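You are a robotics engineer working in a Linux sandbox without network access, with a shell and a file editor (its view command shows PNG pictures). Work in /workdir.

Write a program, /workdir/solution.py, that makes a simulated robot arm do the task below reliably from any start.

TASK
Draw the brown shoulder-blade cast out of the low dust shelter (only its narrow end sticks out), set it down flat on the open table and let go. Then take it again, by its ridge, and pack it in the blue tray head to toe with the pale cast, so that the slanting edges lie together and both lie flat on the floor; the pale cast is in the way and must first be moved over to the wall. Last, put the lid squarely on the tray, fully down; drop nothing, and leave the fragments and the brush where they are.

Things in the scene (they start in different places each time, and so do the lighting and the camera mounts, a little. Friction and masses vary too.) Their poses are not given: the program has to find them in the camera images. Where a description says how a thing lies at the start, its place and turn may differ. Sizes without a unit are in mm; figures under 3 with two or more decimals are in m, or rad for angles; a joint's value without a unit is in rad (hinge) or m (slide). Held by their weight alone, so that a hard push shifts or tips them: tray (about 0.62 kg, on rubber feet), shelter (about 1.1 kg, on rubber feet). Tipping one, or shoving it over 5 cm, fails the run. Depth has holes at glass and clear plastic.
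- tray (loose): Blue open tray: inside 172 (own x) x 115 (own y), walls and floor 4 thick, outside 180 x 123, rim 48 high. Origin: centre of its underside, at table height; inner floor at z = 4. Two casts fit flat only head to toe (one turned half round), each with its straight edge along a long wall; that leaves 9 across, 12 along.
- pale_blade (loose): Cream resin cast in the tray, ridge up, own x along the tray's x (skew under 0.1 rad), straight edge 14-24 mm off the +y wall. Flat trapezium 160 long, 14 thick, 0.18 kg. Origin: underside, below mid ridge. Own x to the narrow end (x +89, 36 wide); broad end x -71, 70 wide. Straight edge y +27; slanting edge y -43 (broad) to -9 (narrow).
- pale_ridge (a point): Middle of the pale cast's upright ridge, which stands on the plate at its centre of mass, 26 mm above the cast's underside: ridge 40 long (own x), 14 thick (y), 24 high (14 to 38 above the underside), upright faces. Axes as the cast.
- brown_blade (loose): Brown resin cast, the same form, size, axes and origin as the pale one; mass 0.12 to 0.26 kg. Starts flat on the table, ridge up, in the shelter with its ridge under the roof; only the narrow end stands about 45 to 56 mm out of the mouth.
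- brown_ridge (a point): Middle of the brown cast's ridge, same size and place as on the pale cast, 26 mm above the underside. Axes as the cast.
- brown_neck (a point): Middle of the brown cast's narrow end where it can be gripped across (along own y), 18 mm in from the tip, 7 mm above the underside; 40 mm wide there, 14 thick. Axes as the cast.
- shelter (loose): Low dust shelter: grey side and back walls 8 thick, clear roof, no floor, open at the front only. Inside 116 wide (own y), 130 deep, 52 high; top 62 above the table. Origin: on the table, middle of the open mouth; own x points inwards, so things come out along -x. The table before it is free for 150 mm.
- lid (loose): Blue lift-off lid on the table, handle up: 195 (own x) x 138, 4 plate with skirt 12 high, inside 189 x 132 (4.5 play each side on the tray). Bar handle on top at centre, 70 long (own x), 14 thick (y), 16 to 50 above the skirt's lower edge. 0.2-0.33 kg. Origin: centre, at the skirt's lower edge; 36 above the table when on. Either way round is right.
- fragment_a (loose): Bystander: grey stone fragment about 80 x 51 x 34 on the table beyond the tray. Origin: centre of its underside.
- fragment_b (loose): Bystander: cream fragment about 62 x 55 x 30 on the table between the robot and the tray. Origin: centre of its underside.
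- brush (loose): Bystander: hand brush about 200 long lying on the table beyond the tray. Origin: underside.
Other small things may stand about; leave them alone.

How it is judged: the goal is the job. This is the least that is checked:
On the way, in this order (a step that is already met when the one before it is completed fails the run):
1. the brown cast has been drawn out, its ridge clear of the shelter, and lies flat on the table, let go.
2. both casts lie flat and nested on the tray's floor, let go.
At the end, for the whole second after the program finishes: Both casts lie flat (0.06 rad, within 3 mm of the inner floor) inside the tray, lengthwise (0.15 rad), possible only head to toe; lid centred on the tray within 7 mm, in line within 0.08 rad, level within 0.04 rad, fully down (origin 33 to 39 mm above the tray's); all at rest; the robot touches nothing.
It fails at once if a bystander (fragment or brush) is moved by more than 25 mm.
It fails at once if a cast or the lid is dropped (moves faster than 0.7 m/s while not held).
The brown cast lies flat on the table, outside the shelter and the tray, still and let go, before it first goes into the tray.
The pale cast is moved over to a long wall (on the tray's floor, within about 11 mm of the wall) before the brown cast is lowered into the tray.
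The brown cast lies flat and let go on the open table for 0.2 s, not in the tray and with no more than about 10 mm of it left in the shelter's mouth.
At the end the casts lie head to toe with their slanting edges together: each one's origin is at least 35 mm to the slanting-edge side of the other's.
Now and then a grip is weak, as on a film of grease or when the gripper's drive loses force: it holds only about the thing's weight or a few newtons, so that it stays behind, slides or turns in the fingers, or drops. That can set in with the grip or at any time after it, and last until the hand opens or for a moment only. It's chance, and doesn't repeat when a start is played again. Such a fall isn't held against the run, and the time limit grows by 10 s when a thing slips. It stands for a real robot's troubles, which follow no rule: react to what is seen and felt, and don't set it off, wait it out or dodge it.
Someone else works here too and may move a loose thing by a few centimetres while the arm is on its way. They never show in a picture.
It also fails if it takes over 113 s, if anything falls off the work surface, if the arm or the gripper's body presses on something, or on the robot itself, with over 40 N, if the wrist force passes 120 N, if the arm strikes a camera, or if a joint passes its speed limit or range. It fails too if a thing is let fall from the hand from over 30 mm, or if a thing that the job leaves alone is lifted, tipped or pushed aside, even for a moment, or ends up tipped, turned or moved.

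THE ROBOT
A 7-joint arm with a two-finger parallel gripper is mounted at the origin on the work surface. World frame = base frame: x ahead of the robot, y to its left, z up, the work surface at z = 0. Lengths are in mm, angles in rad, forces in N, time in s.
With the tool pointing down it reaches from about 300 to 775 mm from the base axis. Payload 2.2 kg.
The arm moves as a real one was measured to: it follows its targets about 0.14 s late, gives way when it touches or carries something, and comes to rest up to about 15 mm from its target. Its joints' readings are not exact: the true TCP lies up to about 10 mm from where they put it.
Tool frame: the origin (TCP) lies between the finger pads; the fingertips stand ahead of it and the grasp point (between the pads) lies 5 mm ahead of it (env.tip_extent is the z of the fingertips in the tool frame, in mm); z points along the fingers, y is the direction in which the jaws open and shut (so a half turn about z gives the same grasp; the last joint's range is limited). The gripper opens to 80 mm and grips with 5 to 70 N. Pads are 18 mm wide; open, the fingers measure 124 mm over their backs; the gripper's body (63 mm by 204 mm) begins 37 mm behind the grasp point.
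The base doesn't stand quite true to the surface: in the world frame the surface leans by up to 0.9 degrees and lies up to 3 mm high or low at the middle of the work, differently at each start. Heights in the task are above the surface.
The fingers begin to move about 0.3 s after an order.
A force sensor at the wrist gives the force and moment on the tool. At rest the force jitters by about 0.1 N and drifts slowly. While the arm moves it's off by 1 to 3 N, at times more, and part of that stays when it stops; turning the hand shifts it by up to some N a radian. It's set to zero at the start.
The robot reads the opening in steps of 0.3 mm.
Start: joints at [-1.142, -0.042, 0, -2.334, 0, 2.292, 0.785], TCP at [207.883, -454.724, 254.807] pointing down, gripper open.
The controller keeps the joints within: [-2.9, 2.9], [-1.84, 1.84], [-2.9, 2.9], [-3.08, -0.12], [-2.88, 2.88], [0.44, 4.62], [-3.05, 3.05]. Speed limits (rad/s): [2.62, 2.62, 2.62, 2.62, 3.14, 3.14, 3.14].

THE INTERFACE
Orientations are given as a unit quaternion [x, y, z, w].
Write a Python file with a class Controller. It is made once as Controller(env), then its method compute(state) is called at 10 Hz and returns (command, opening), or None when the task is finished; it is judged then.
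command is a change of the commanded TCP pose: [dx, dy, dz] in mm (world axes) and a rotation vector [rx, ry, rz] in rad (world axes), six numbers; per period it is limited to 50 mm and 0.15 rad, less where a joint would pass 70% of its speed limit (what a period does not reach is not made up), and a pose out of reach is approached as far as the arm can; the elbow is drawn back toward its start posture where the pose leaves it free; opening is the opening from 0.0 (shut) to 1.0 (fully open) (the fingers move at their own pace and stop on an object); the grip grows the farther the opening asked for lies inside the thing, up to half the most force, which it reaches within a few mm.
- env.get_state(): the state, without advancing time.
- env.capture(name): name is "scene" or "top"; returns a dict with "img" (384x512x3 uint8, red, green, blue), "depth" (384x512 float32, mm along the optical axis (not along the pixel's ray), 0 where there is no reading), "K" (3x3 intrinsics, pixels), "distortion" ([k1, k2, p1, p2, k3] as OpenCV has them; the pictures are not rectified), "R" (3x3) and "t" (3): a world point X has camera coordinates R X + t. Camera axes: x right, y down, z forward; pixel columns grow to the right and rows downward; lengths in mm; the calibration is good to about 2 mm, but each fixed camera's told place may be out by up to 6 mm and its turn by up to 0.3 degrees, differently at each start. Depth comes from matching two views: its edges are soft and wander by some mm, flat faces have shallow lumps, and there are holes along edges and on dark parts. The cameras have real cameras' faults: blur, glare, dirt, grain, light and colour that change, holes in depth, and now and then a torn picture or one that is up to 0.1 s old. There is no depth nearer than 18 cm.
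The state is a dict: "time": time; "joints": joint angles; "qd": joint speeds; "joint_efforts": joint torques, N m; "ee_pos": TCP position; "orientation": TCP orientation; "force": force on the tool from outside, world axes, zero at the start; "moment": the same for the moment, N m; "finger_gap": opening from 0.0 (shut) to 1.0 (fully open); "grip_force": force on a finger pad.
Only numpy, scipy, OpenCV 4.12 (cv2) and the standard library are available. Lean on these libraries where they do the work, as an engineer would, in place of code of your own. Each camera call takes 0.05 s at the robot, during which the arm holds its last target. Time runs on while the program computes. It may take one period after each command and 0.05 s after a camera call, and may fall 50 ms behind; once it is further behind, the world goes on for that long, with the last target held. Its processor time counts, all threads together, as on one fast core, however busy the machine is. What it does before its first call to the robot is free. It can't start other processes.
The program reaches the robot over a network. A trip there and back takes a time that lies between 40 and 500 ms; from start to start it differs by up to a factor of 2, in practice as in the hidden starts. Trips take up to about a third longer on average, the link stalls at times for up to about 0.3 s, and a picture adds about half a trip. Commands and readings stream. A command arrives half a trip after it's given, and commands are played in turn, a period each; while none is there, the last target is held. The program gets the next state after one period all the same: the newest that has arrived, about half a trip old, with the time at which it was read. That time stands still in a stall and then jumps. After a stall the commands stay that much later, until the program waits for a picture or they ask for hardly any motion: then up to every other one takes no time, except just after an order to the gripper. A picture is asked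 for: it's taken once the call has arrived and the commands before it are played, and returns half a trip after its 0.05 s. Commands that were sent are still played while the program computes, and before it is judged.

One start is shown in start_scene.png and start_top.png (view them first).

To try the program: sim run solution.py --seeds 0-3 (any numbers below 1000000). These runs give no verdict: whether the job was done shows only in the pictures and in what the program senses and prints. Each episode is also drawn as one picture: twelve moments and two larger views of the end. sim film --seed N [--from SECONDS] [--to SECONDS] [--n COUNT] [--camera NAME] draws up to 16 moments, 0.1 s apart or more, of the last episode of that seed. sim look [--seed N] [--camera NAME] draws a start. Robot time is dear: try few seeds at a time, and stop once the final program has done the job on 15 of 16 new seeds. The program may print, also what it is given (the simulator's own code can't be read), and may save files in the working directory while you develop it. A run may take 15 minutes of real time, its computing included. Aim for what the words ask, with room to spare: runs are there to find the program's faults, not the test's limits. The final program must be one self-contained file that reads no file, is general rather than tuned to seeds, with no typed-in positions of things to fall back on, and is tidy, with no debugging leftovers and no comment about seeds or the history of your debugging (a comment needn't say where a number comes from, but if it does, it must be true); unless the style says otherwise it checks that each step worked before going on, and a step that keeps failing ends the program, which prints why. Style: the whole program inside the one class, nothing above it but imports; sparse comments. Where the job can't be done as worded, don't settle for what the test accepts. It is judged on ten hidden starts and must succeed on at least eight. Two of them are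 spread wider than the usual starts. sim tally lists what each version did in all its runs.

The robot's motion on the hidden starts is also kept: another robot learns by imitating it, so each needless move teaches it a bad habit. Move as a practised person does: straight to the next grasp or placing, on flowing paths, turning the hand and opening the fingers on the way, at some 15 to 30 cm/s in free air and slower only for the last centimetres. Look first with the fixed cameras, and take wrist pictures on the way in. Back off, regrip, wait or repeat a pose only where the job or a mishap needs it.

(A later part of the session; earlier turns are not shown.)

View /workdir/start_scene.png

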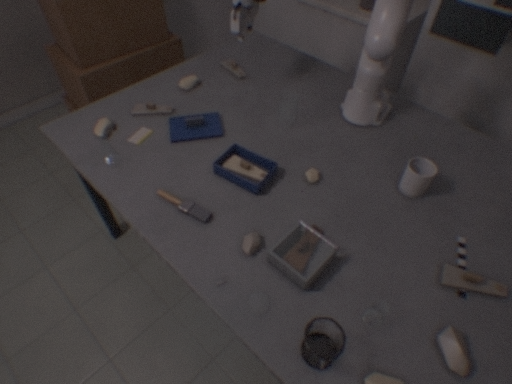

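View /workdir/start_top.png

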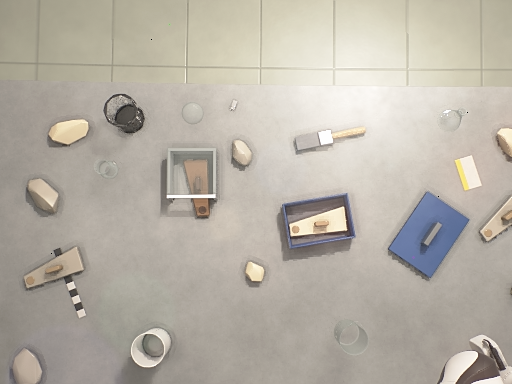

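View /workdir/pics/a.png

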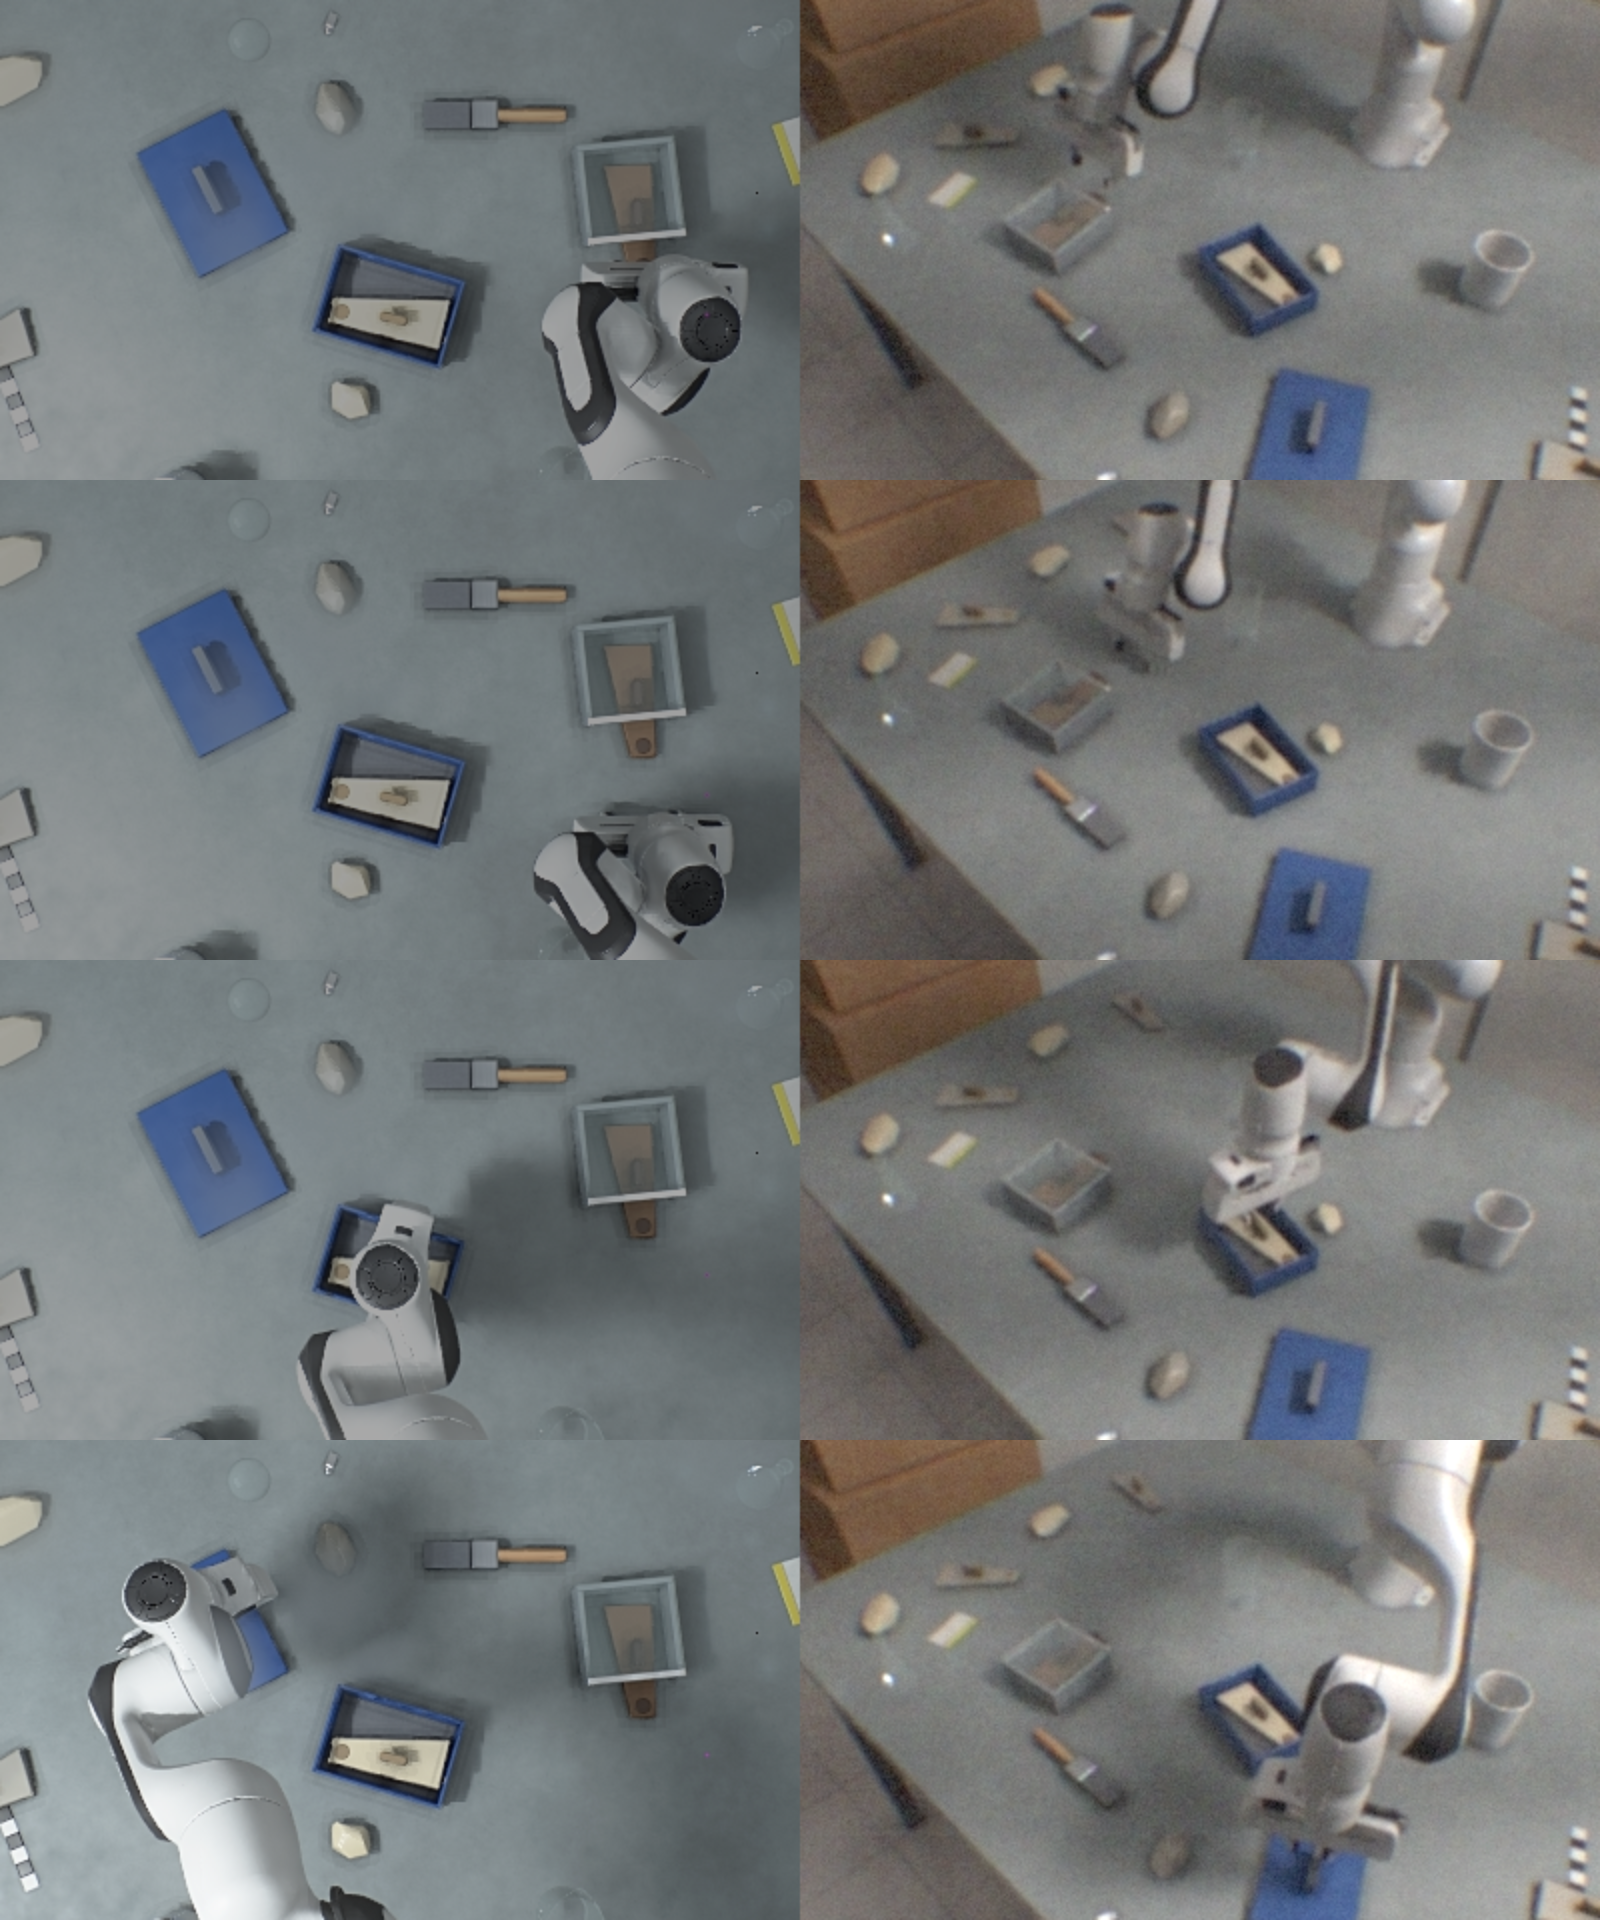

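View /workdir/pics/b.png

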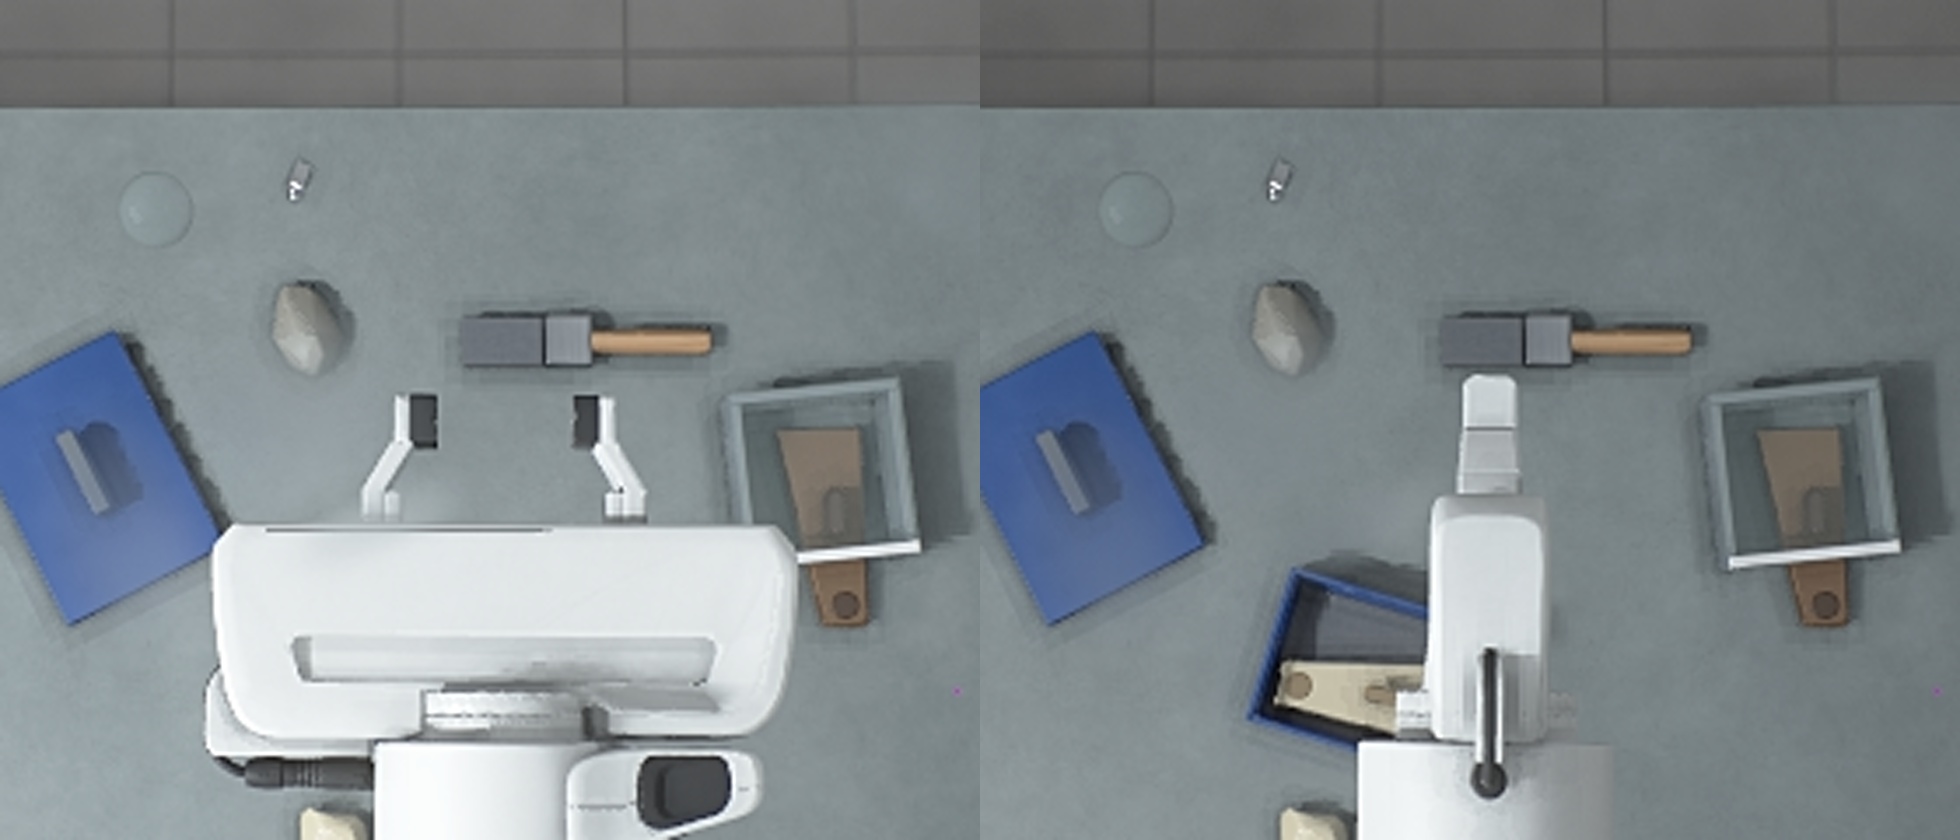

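```bash
cd /workdir; cat > kin.py <<'E'
import numpy as np
from scipy.spatial.transform import Rotation as Ro
DH=[(0,333,0),(0,0,-1),(0,316,1),(82.5,0,1),(-82.5,384,-1),(0,0,1),(88,0,1)]
def fk(q):
    R,p,ax,og=np.eye(3),np.zeros(3),[],[]
    for (a,d,al),t in zip(DH,q):
        p=p+a*R[:,0]
        if al: R=R@np.array([[1,0,0],[0,0,-al],[0,al,0]])
        p=p+d*R[:,2]; c,s=np.cos(t),np.sin(t); R=R@np.array([[c,-s,0],[s,c,0],[0,0,1]]); ax.append(R[:,2]); og.append(p)
    p=p+205.4*R[:,2]; R=R@Ro.from_rotvec([0,0,-np.pi/4]).as_matrix()
    ax=np.array(ax); return p,R,np.vstack([np.cross(ax,p-np.array(og)).T,ax.T])
E
cat > id.py <<'E'
from kin import *
import pickle,cv2
np.set_printoptions(precision=2,suppress=True,linewidth=200)
log,_=pickle.load(open('data/dyn.pkl','rb'))
for i in (0,50,150,250): 
    st=log[i][1]; p,R,J=fk(st['joints']); print(p-st['ee_pos'],(Ro.from_matrix(R)*Ro.from_quat(st['orientation']).inv()).as_rotvec()*1e3)
Q=np.array([l[1]['joints'] for l in log]); QD=np.array([l[1]['qd'] for l in log]); q0=Q[0]
best=[]
for k in (0.02,.05,.1,.15,.2,.3,.4,.6,1):
    q=q0.copy(); C=[]
    for l in log:
        p,R,J=fk(q); q=q+k*(np.eye(7)-np.linalg.pinv(J)@J)@(q0-q)
        for it in range(3):
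            p,R,J=fk(q); q=q+np.linalg.pinv(J)@np.r_[l[2]-p,(Ro.from_quat(l[3])*Ro.from_matrix(R).inv()).as_rotvec()]
        C.append(q)
    C=np.array(C); e=(C[:-3]-Q[3:])[:230]; print(k,e.std(0)*1e3); best.append((e[:,[0,2]].std(),C))
C=min(best,key=lambda b:b[0])[1]
im=np.full((7*200,1500,3),255,np.uint8)
for j in range(7):
    cv2.line(im,(0,j*200+100),(1500,j*200+100),(0,0,0))
    for y in(-10,10):cv2.line(im,(0,j*200+100+y*4),(1500,j*200+100+y*4),(200,200,200))
    for y,c in (((C[:-3,j]-Q[3:,j])*4e3,(0,0,255)),(np.tanh(QD[3:,j]/.3)*90,(255,0,0)),(np.tanh(QD[3:,j]/.01)*20,(0,160,0))):
        cv2.polylines(im,[np.c_[np.arange(len(y))*6,j*200+100-y].astype(np.int32)],False,c,1,cv2.LINE_AA)
cv2.imwrite('pics/a.png',im)
E
python3 id.py
```

View /workdir/pics/a.png

```text
[ 0.  -0.   0.2] [ 0. -0.  0.]
[-0.06 -0.    0.19] [-0. -0.  0.]
[-0.   0.   0.2] [-0.  0.  0.]
[-0.13 -0.    0.16] [-0. -0.  0.]
0.02 [244.19  36.44 244.09  27.3  146.91  44.36 104.87]
0.05 [225.1   31.99 229.87  26.51 135.59  40.6  103.59]
0.1 [217.12  30.28 223.75  26.14 133.83  38.26 105.4 ]
0.15 [215.21  30.01 222.19  26.04 133.35  37.53 105.81]
0.2 [214.46  29.95 221.55  26.   133.05  37.2  105.84]
0.3 [213.8   29.92 221.02  25.96 132.7   36.89 105.73]
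0.4 [213.49  29.9  220.79  25.93 132.49  36.74 105.59]
0.6 [213.17  29.87 220.57  25.9  132.23  36.6  105.39]
1 [212.89  29.83 220.39  25.88 131.96  36.49 105.14]
```

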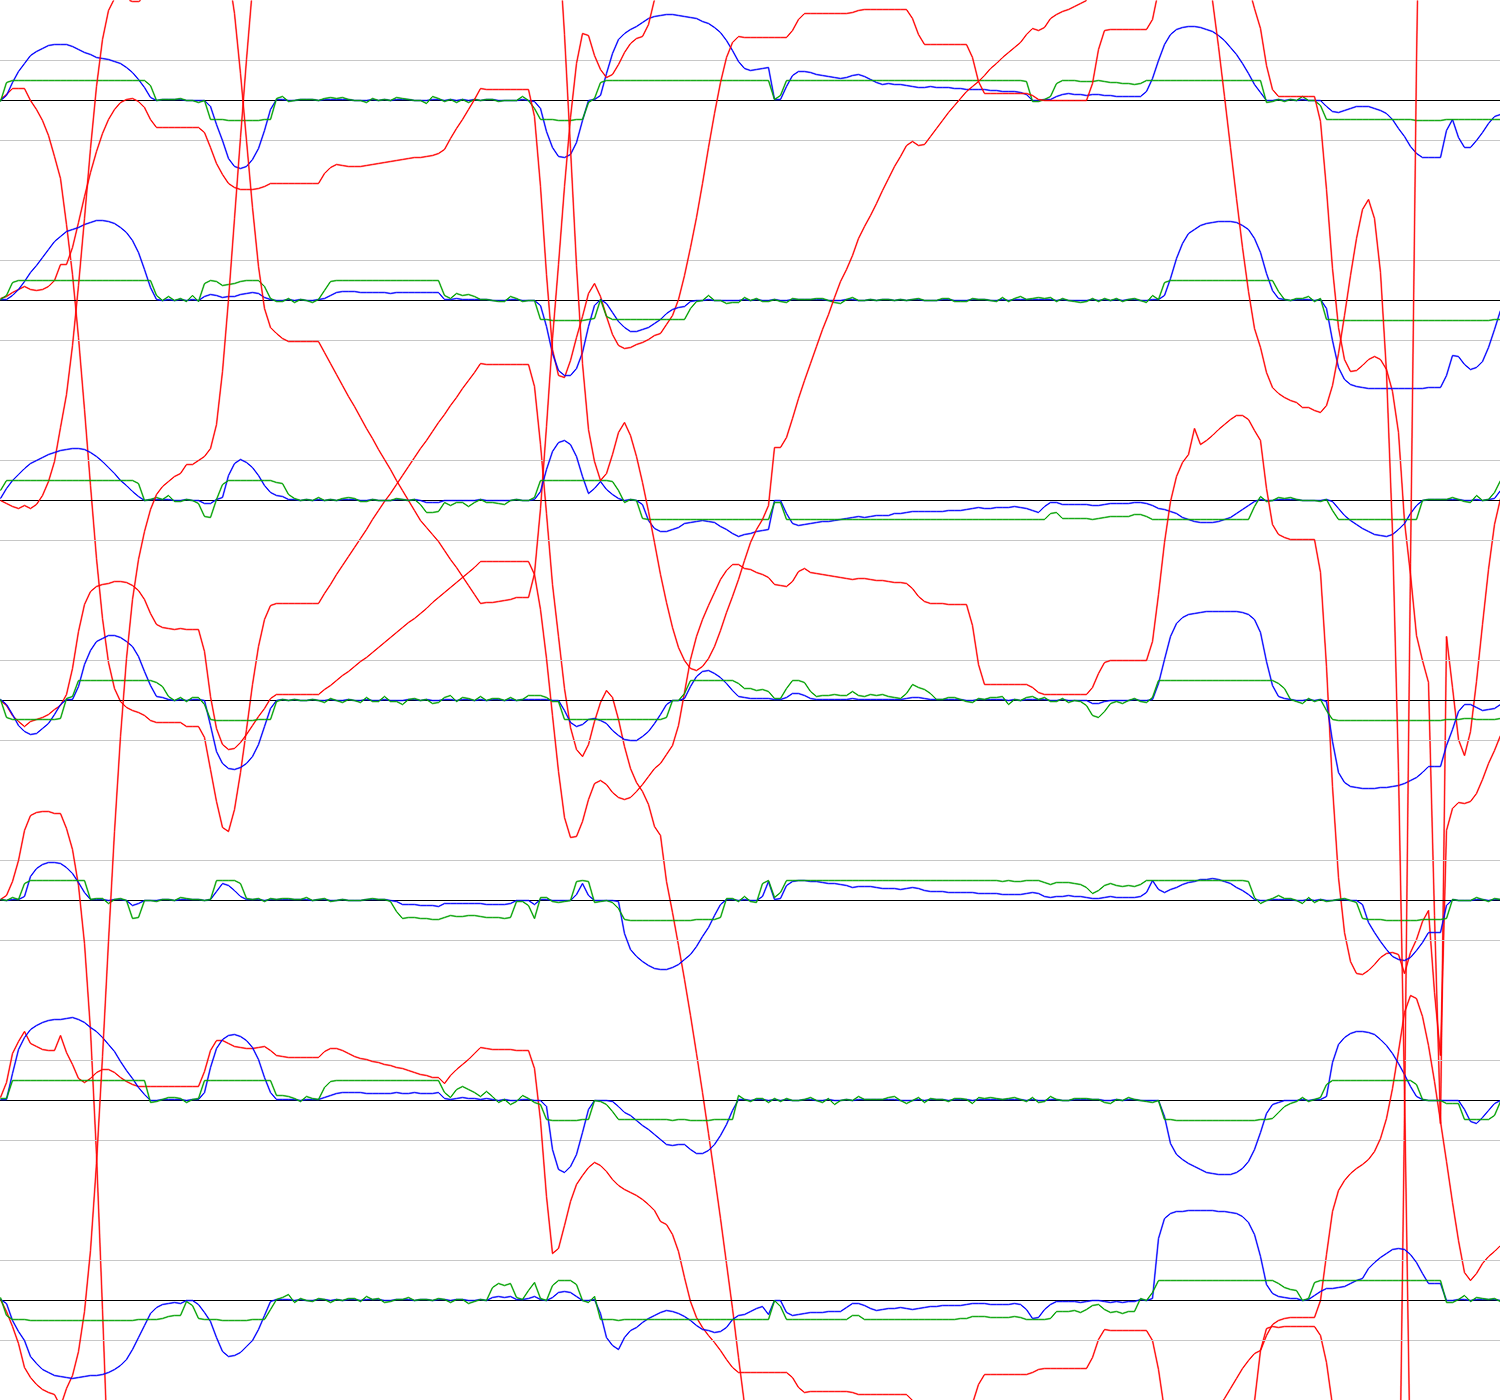

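```bash
cd /workdir; python3 - <<'E'
s=open('id.py').read()
s=s.replace("for k in (0.02,.05,.1,.15,.2,.3,.4,.6,1):","import itertools\nfor W,k in itertools.product(([0,0,1,0,0,0,0],[0,1,1,1,1,1,0],[0,1,1,1,1,1,1],[0,0,1,0,1,0,0]),(0.02,.05,.1,.2)):").replace("@(q0-q)","@((q0-q)*W)").replace("print(k,","print(W,k,")
s+="\nprint(Q[:230:12])"
open('id.py','w').write(s)
E
python3 id.py
```

```text
[ 0.  -0.   0.2] [ 0. -0.  0.]
[-0.06 -0.    0.19] [-0. -0.  0.]
[-0.   0.   0.2] [-0.  0.  0.]
[-0.13 -0.    0.16] [-0. -0.  0.]
[0, 0, 1, 0, 0, 0, 0] 0.02 [126.    24.76 119.93  25.01  81.18  22.91  60.13]
[0, 0, 1, 0, 0, 0, 0] 0.05 [50.31 25.68 46.05 24.55 45.74 17.48 37.65]
[0, 0, 1, 0, 0, 0, 0] 0.1 [62.47 28.32 56.59 24.39 80.89 15.73 69.18]
[0, 0, 1, 0, 0, 0, 0] 0.2 [154.55  29.8  136.51  31.54 235.31  25.3  192.27]
[0, 1, 1, 1, 1, 1, 0] 0.02 [92.61 24.22 88.15 24.88 53.78 20.98 40.43]
[0, 1, 1, 1, 1, 1, 0] 0.05 [17.85 24.81 19.25 24.7  18.16 17.41 13.33]
[0, 1, 1, 1, 1, 1, 0] 0.1 [39.34 25.58 33.5  24.62 38.85 16.06 31.77]
[0, 1, 1, 1, 1, 1, 0] 0.2 [79.38 26.6  69.33 24.57 68.83 15.57 54.97]
[0, 1, 1, 1, 1, 1, 1] 0.02 [194.75  28.77 190.66  26.25 114.23  35.45  86.31]
[0, 1, 1, 1, 1, 1, 1] 0.05 [143.85  24.25 144.82  25.39 119.31  28.9   97.03]
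[0, 1, 1, 1, 1, 1, 1] 0.1 [112.1   22.36 116.22  24.94 136.83  23.67 112.05]
[0, 1, 1, 1, 1, 1, 1] 0.2 [102.63  22.17 106.32  24.66 149.46  20.53 121.66]
[0, 0, 1, 0, 1, 0, 0] 0.02 [95.22 24.   91.37 24.93 52.67 21.49 39.39]
[0, 0, 1, 0, 1, 0, 0] 0.05 [20.61 24.46 21.87 24.76 27.37 17.79 18.18]
[0, 0, 1, 0, 1, 0, 0] 0.1 [39.93 25.29 31.73 24.68 50.5  16.36 38.5 ]
[0, 0, 1, 0, 1, 0, 0] 0.2 [79.24 26.3  67.53 24.64 76.65 15.8  59.68]
[[-1.14 -0.04  0.   -2.33 -0.    2.29  0.79]
 [-1.03  0.04  0.1  -2.4   0.05  2.52  0.62]
 [-0.82  0.46  0.28 -2.23  0.1   2.9   0.19]
 [-0.79  0.53  0.29 -2.17  0.1   2.92  0.13]
 [-0.98  0.55  0.36 -2.39  0.12  3.13 -0.03]
 [-0.98  0.55  0.36 -2.39  0.12  3.13 -0.03]
 [-0.98  0.58  0.36 -2.39  0.11  3.16 -0.03]
 [-0.98  0.59  0.36 -2.39  0.09  3.17 -0.03]
 [-1.03  0.55  0.4  -2.39  0.08  3.14 -0.02]
 [-1.01  0.37  0.5  -2.49  0.07  3.01 -0.08]
 [-0.45  0.3   0.41 -2.53 -0.23  2.84 -0.16]
 [-0.19  0.3   0.27 -2.49 -0.23  2.77 -0.25]
 [-0.1   0.3   0.19 -2.48 -0.17  2.77 -0.29]
 [-0.03  0.3   0.13 -2.47 -0.12  2.77 -0.33]
 [ 0.02  0.3   0.09 -2.47 -0.09  2.77 -0.35]
 [ 0.04  0.3   0.06 -2.47 -0.06  2.77 -0.37]
 [ 0.06  0.3   0.05 -2.48 -0.05  2.77 -0.38]
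 [ 0.31  0.46 -0.   -2.13 -0.    2.61  0.18]
 [ 0.48  0.8  -0.04 -1.52  0.04  2.32  0.71]
 [ 0.46  0.69 -0.06 -1.64  0.04  2.4   0.73]]
```

```bash
cd /workdir; sed -i 's/itertools.product(.*):$/itertools.product(([0,1,1,1,1,1,0],[0,0,1,1,1,1,0],[0,1,1,1,1,0,0],[0,1,1,1,0,0,0]),(0.045,.05,.055,.06)):/; s/^print(Q.*//' id.py; python3 id.py
```

View /workdir/pics/a.png

```text
[ 0.  -0.   0.2] [ 0. -0.  0.]
[-0.06 -0.    0.19] [-0. -0.  0.]
[-0.   0.   0.2] [-0.  0.  0.]
[-0.13 -0.    0.16] [-0. -0.  0.]
[0, 1, 1, 1, 1, 1, 0] 0.045 [25.81 24.7  26.46 24.71 19.61 17.7  14.2 ]
[0, 1, 1, 1, 1, 1, 0] 0.05 [17.85 24.81 19.25 24.7  18.16 17.41 13.33]
[0, 1, 1, 1, 1, 1, 0] 0.055 [11.81 24.92 13.6  24.69 18.24 17.17 13.81]
[0, 1, 1, 1, 1, 1, 0] 0.06 [ 9.15 25.01 10.24 24.68 19.48 16.96 15.22]
[0, 0, 1, 1, 1, 1, 0] 0.045 [34.53 24.32 34.9  24.77 24.92 18.27 17.17]
[0, 0, 1, 1, 1, 1, 0] 0.05 [26.13 24.43 27.15 24.76 24.2  17.93 16.49]
[0, 0, 1, 1, 1, 1, 0] 0.055 [19.12 24.53 20.52 24.75 24.74 17.65 17.  ]
[0, 0, 1, 1, 1, 1, 0] 0.06 [13.88 24.62 15.12 24.74 26.13 17.42 18.34]
[0, 1, 1, 1, 1, 0, 0] 0.045 [20.96 24.68 22.2  24.72 20.4  17.64 13.58]
[0, 1, 1, 1, 1, 0, 0] 0.05 [13.8  24.79 15.42 24.71 20.7  17.37 14.06]
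[0, 1, 1, 1, 1, 0, 0] 0.055 [ 9.86 24.9  10.79 24.7  22.19 17.14 15.64]
[0, 1, 1, 1, 1, 0, 0] 0.06 [10.81 24.99  9.59 24.69 24.36 16.95 17.77]
[0, 1, 1, 1, 0, 0, 0] 0.045 [51.46 26.34 45.86 24.46 56.34 17.08 46.31]
[0, 1, 1, 1, 0, 0, 0] 0.05 [47.79 26.72 42.1  24.42 58.64 16.71 48.77]
[0, 1, 1, 1, 0, 0, 0] 0.055 [47.04 27.09 41.2  24.4  62.29 16.43 52.2 ]
[0, 1, 1, 1, 0, 0, 0] 0.06 [48.74 27.44 42.73 24.38 67.01 16.23 56.38]
```

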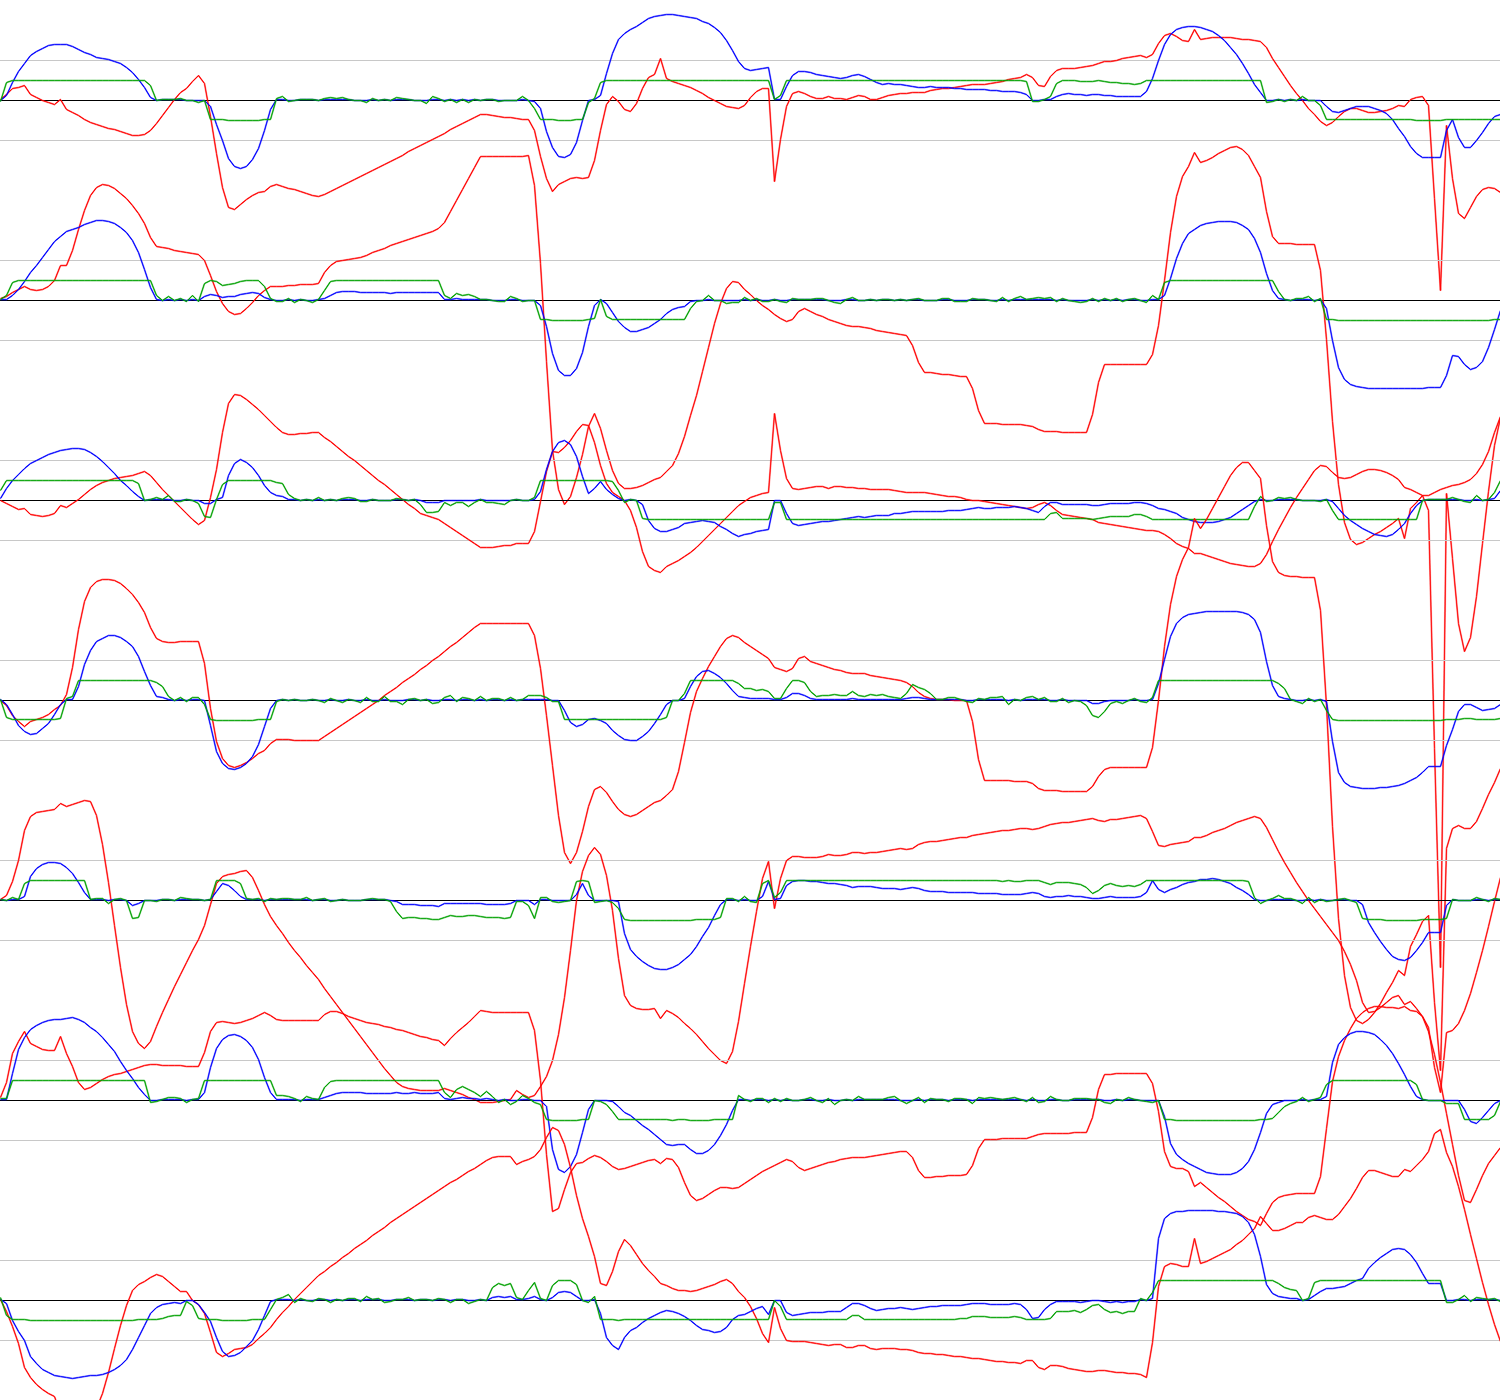

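```bash
cd /workdir; cat > id2.py <<'E'
from kin import *
import pickle
from scipy.optimize import least_squares
np.set_printoptions(precision=2,suppress=True,linewidth=200)
log,_=pickle.load(open('data/dyn.pkl','rb'))
T=np.array([l[1]['time'] for l in log]); A=[];B=[]
for i in range(4,len(log)):
    st=log[i][1]
    if T[i]-T[i-4]>.45 or T[i]-T[i-4]<.38 or 8.6<T[i]<11.1 or T[i]>25: continue
    l=log[i-2]; p,R,J=fk(st['joints']); qd=st['qd']
    e=np.r_[l[2]-st['ee_pos'],(Ro.from_quat(l[3])*Ro.from_matrix(R).inv()).as_rotvec()]
    mv=abs(qd)>.012
    if (~mv).sum()>4: continue
    w=np.r_[1,1,1,300,300,300]; Jw=J*w[:,None]
    N=np.eye(6)-Jw[:,~mv]@np.linalg.pinv(Jw[:,~mv]) if (~mv).any() else np.eye(6)
    A.append(N@np.c_[Jw*np.sign(qd)*mv,Jw*qd]); B.append(N@(e*w))
    if i%4==0: print('%.1f'%T[i],np.linalg.pinv(J)@e*1e3,qd)
A=np.vstack(A);B=np.hstack(B)
r=least_squares(lambda x:A@x-B,np.zeros(14),loss='soft_l1'); print(r.x[:7]*1e3,r.x[7:],r.fun.std())
E
python3 id2.py
```

```text
1.3 [ 14.43  11.45  12.23 -17.92  30.58  46.75 -44.3 ] [ 0.16  0.09  0.13 -0.12  0.08  0.32 -0.22]
1.7 [ 15.11  29.13  19.91  -6.38  34.12  55.73 -59.89] [ 0.22  0.23  0.18 -0.05  0.13  0.43 -0.36]
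2.1 [  5.91  56.4   28.75  30.36  26.47  45.37 -63.41] [ 0.19  0.34  0.2   0.05  0.06  0.44 -0.39]
2.5 [  0.03  69.1   25.26  53.68  -0.55  32.14 -47.52] [ 0.15  0.41  0.14  0.25  0.    0.26 -0.35]
2.9 [  9.54  48.39   3.56  47.22 -21.19  16.98 -27.68] [ 0.11  0.29  0.05  0.23 -0.    0.1  -0.24]
3.3 [  5.6   13.14  -4.77  18.14 -12.9    8.17 -10.87] [ 0.01  0.04  0.    0.05 -0.   -0.   -0.04]
5.1 [-43.83  -3.99  27.38 -46.45  12.25  45.36 -33.97] [-0.14  0.01  0.01 -0.27  0.06  0.25 -0.2 ]
5.5 [-48.87  -0.22  35.76 -39.82   6.64  42.13 -26.99] [-0.28  0.02  0.13 -0.26  0.    0.24 -0.17]
5.9 [-20.78   2.26  19.64 -11.17   0.3   20.82 -10.12] [-0.03  0.    0.02 -0.03  0.    0.02 -0.01]
8.3 [ -4.24  16.44  -2.93   7.84  -6.82  17.53 -10.3 ] [-0.    0.02  0.    0.   -0.01  0.02 -0.  ]
11.3 [-24.62 -89.26  24.92 -42.46  13.56 -52.93  12.68] [-0.22 -0.32  0.23 -0.   -0.   -0.31  0.02]
11.7 [-17.51 -47.02  18.94 -34.85  19.74 -21.14  12.14] [-0.07 -0.2   0.08 -0.08  0.05 -0.11 -0.  ]
12.1 [ 10.18 -44.91   6.65 -35.88  -9.64 -16.12  -3.03] [ 0.09 -0.01  0.04 -0.08 -0.   -0.   -0.13]
12.5 [ 37.48 -59.44 -11.9  -44.65 -36.88 -21.57  -6.83] [ 0.31 -0.11  0.   -0.15 -0.18 -0.05 -0.11]
12.9 [ 54.96 -52.35 -26.77 -32.48 -57.   -27.3   -0.35] [ 0.5  -0.08 -0.1  -0.08 -0.3  -0.12 -0.05]
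13.3 [ 50.43 -37.46 -20.8  -11.59 -61.25 -36.81   1.25] [ 0.52 -0.03 -0.09 -0.   -0.27 -0.16 -0.04]
13.7 [ 37.05 -12.89 -14.13  18.07 -52.8  -44.24  -2.77] [ 0.41 -0.   -0.07  0.1  -0.13 -0.21 -0.1 ]
14.1 [ 19.62   3.83 -14.29  20.48 -38.37 -28.51  -3.07] [ 0.24 -0.   -0.1   0.05  0.   -0.08 -0.09]
14.5 [  4.19   0.16  -2.56  13.04  -8.47 -19.97  -3.8 ] [ 0.1  -0.   -0.12  0.01 -0.   -0.   -0.04]
15.8 [ -2.73  -1.74   7.17  12.77   7.93 -18.93  -8.48] [ 0.1   0.   -0.09  0.02  0.07 -0.   -0.05]
16.2 [ -4.04  -4.61   7.37   8.52   8.5  -16.84  -9.4 ] [ 0.08  0.   -0.07  0.    0.06 -0.   -0.04]
16.6 [ -3.23  -6.53   7.8    7.04   8.5  -15.46  -8.05] [ 0.08  0.   -0.06  0.    0.05  0.   -0.02]
17.1 [ -5.06  -7.62   7.36   6.02   8.76 -14.72 -10.1 ] [ 0.07  0.   -0.06  0.    0.04  0.   -0.03]
17.4 [ -4.62  -8.86   7.8    4.95   8.92 -13.82  -9.53] [ 0.05 -0.   -0.05  0.    0.04  0.   -0.03]
17.9 [ -5.58 -18.3    8.9    1.31  10.38 -20.16 -10.63] [ 0.04  0.   -0.04  0.01  0.04  0.   -0.03]
18.2 [ -5.28 -18.98   8.49  -0.08   9.82 -19.66 -10.11] [ 0.04  0.   -0.04  0.    0.03  0.   -0.02]
18.6 [ -5.38 -22.4    8.64  -5.6    9.92 -16.97  -9.96] [ 0.04 -0.   -0.03 -0.    0.02  0.   -0.01]
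19.1 [ -6.15 -30.97   8.48 -20.43   9.84 -10.1  -10.17] [ 0.03 -0.   -0.03  0.    0.02  0.   -0.01]
19.4 [ -6.01 -31.3    8.54 -20.53   9.89  -9.87 -10.12] [ 0.03  0.   -0.02  0.    0.02  0.   -0.01]
19.9 [ -9.94 -32.96   7.89 -23.03  10.87  -8.54 -15.14] [-0.    0.   -0.04  0.    0.02 -0.   -0.06]
20.2 [ -5.81 -33.11   8.63 -23.07   9.96  -8.46 -10.  ] [ 0.02  0.   -0.02  0.    0.01 -0.   -0.01]
21.9 [ 21.62   4.46  -0.17  22.58   7.78 -14.78  50.94] [ 0.14  0.   -0.03  0.06  0.04 -0.    0.25]
22.2 [ 38.28  57.72  -7.57  86.45   8.54 -42.06  95.64] [ 0.34  0.22 -0.06  0.47  0.05 -0.24  0.75]
22.6 [ 36.9   71.7  -11.08 115.23  12.16 -55.24 100.09] [ 0.32  0.37 -0.08  0.7   0.07 -0.34  0.82]
23.1 [ 25.17  74.14 -10.13 124.69  12.91 -59.04  82.46] [ 0.2   0.4  -0.06  0.74  0.06 -0.35  0.65]
23.4 [  9.83  47.71  -5.15  85.61   9.73 -43.75  46.21] [ 0.05  0.25 -0.    0.44  0.   -0.19  0.28]
[ 6.3   2.52  0.77  4.5  13.34 10.41 13.79] [0.06 0.16 0.1  0.15 0.11 0.15 0.09] 2.351369505436146
```

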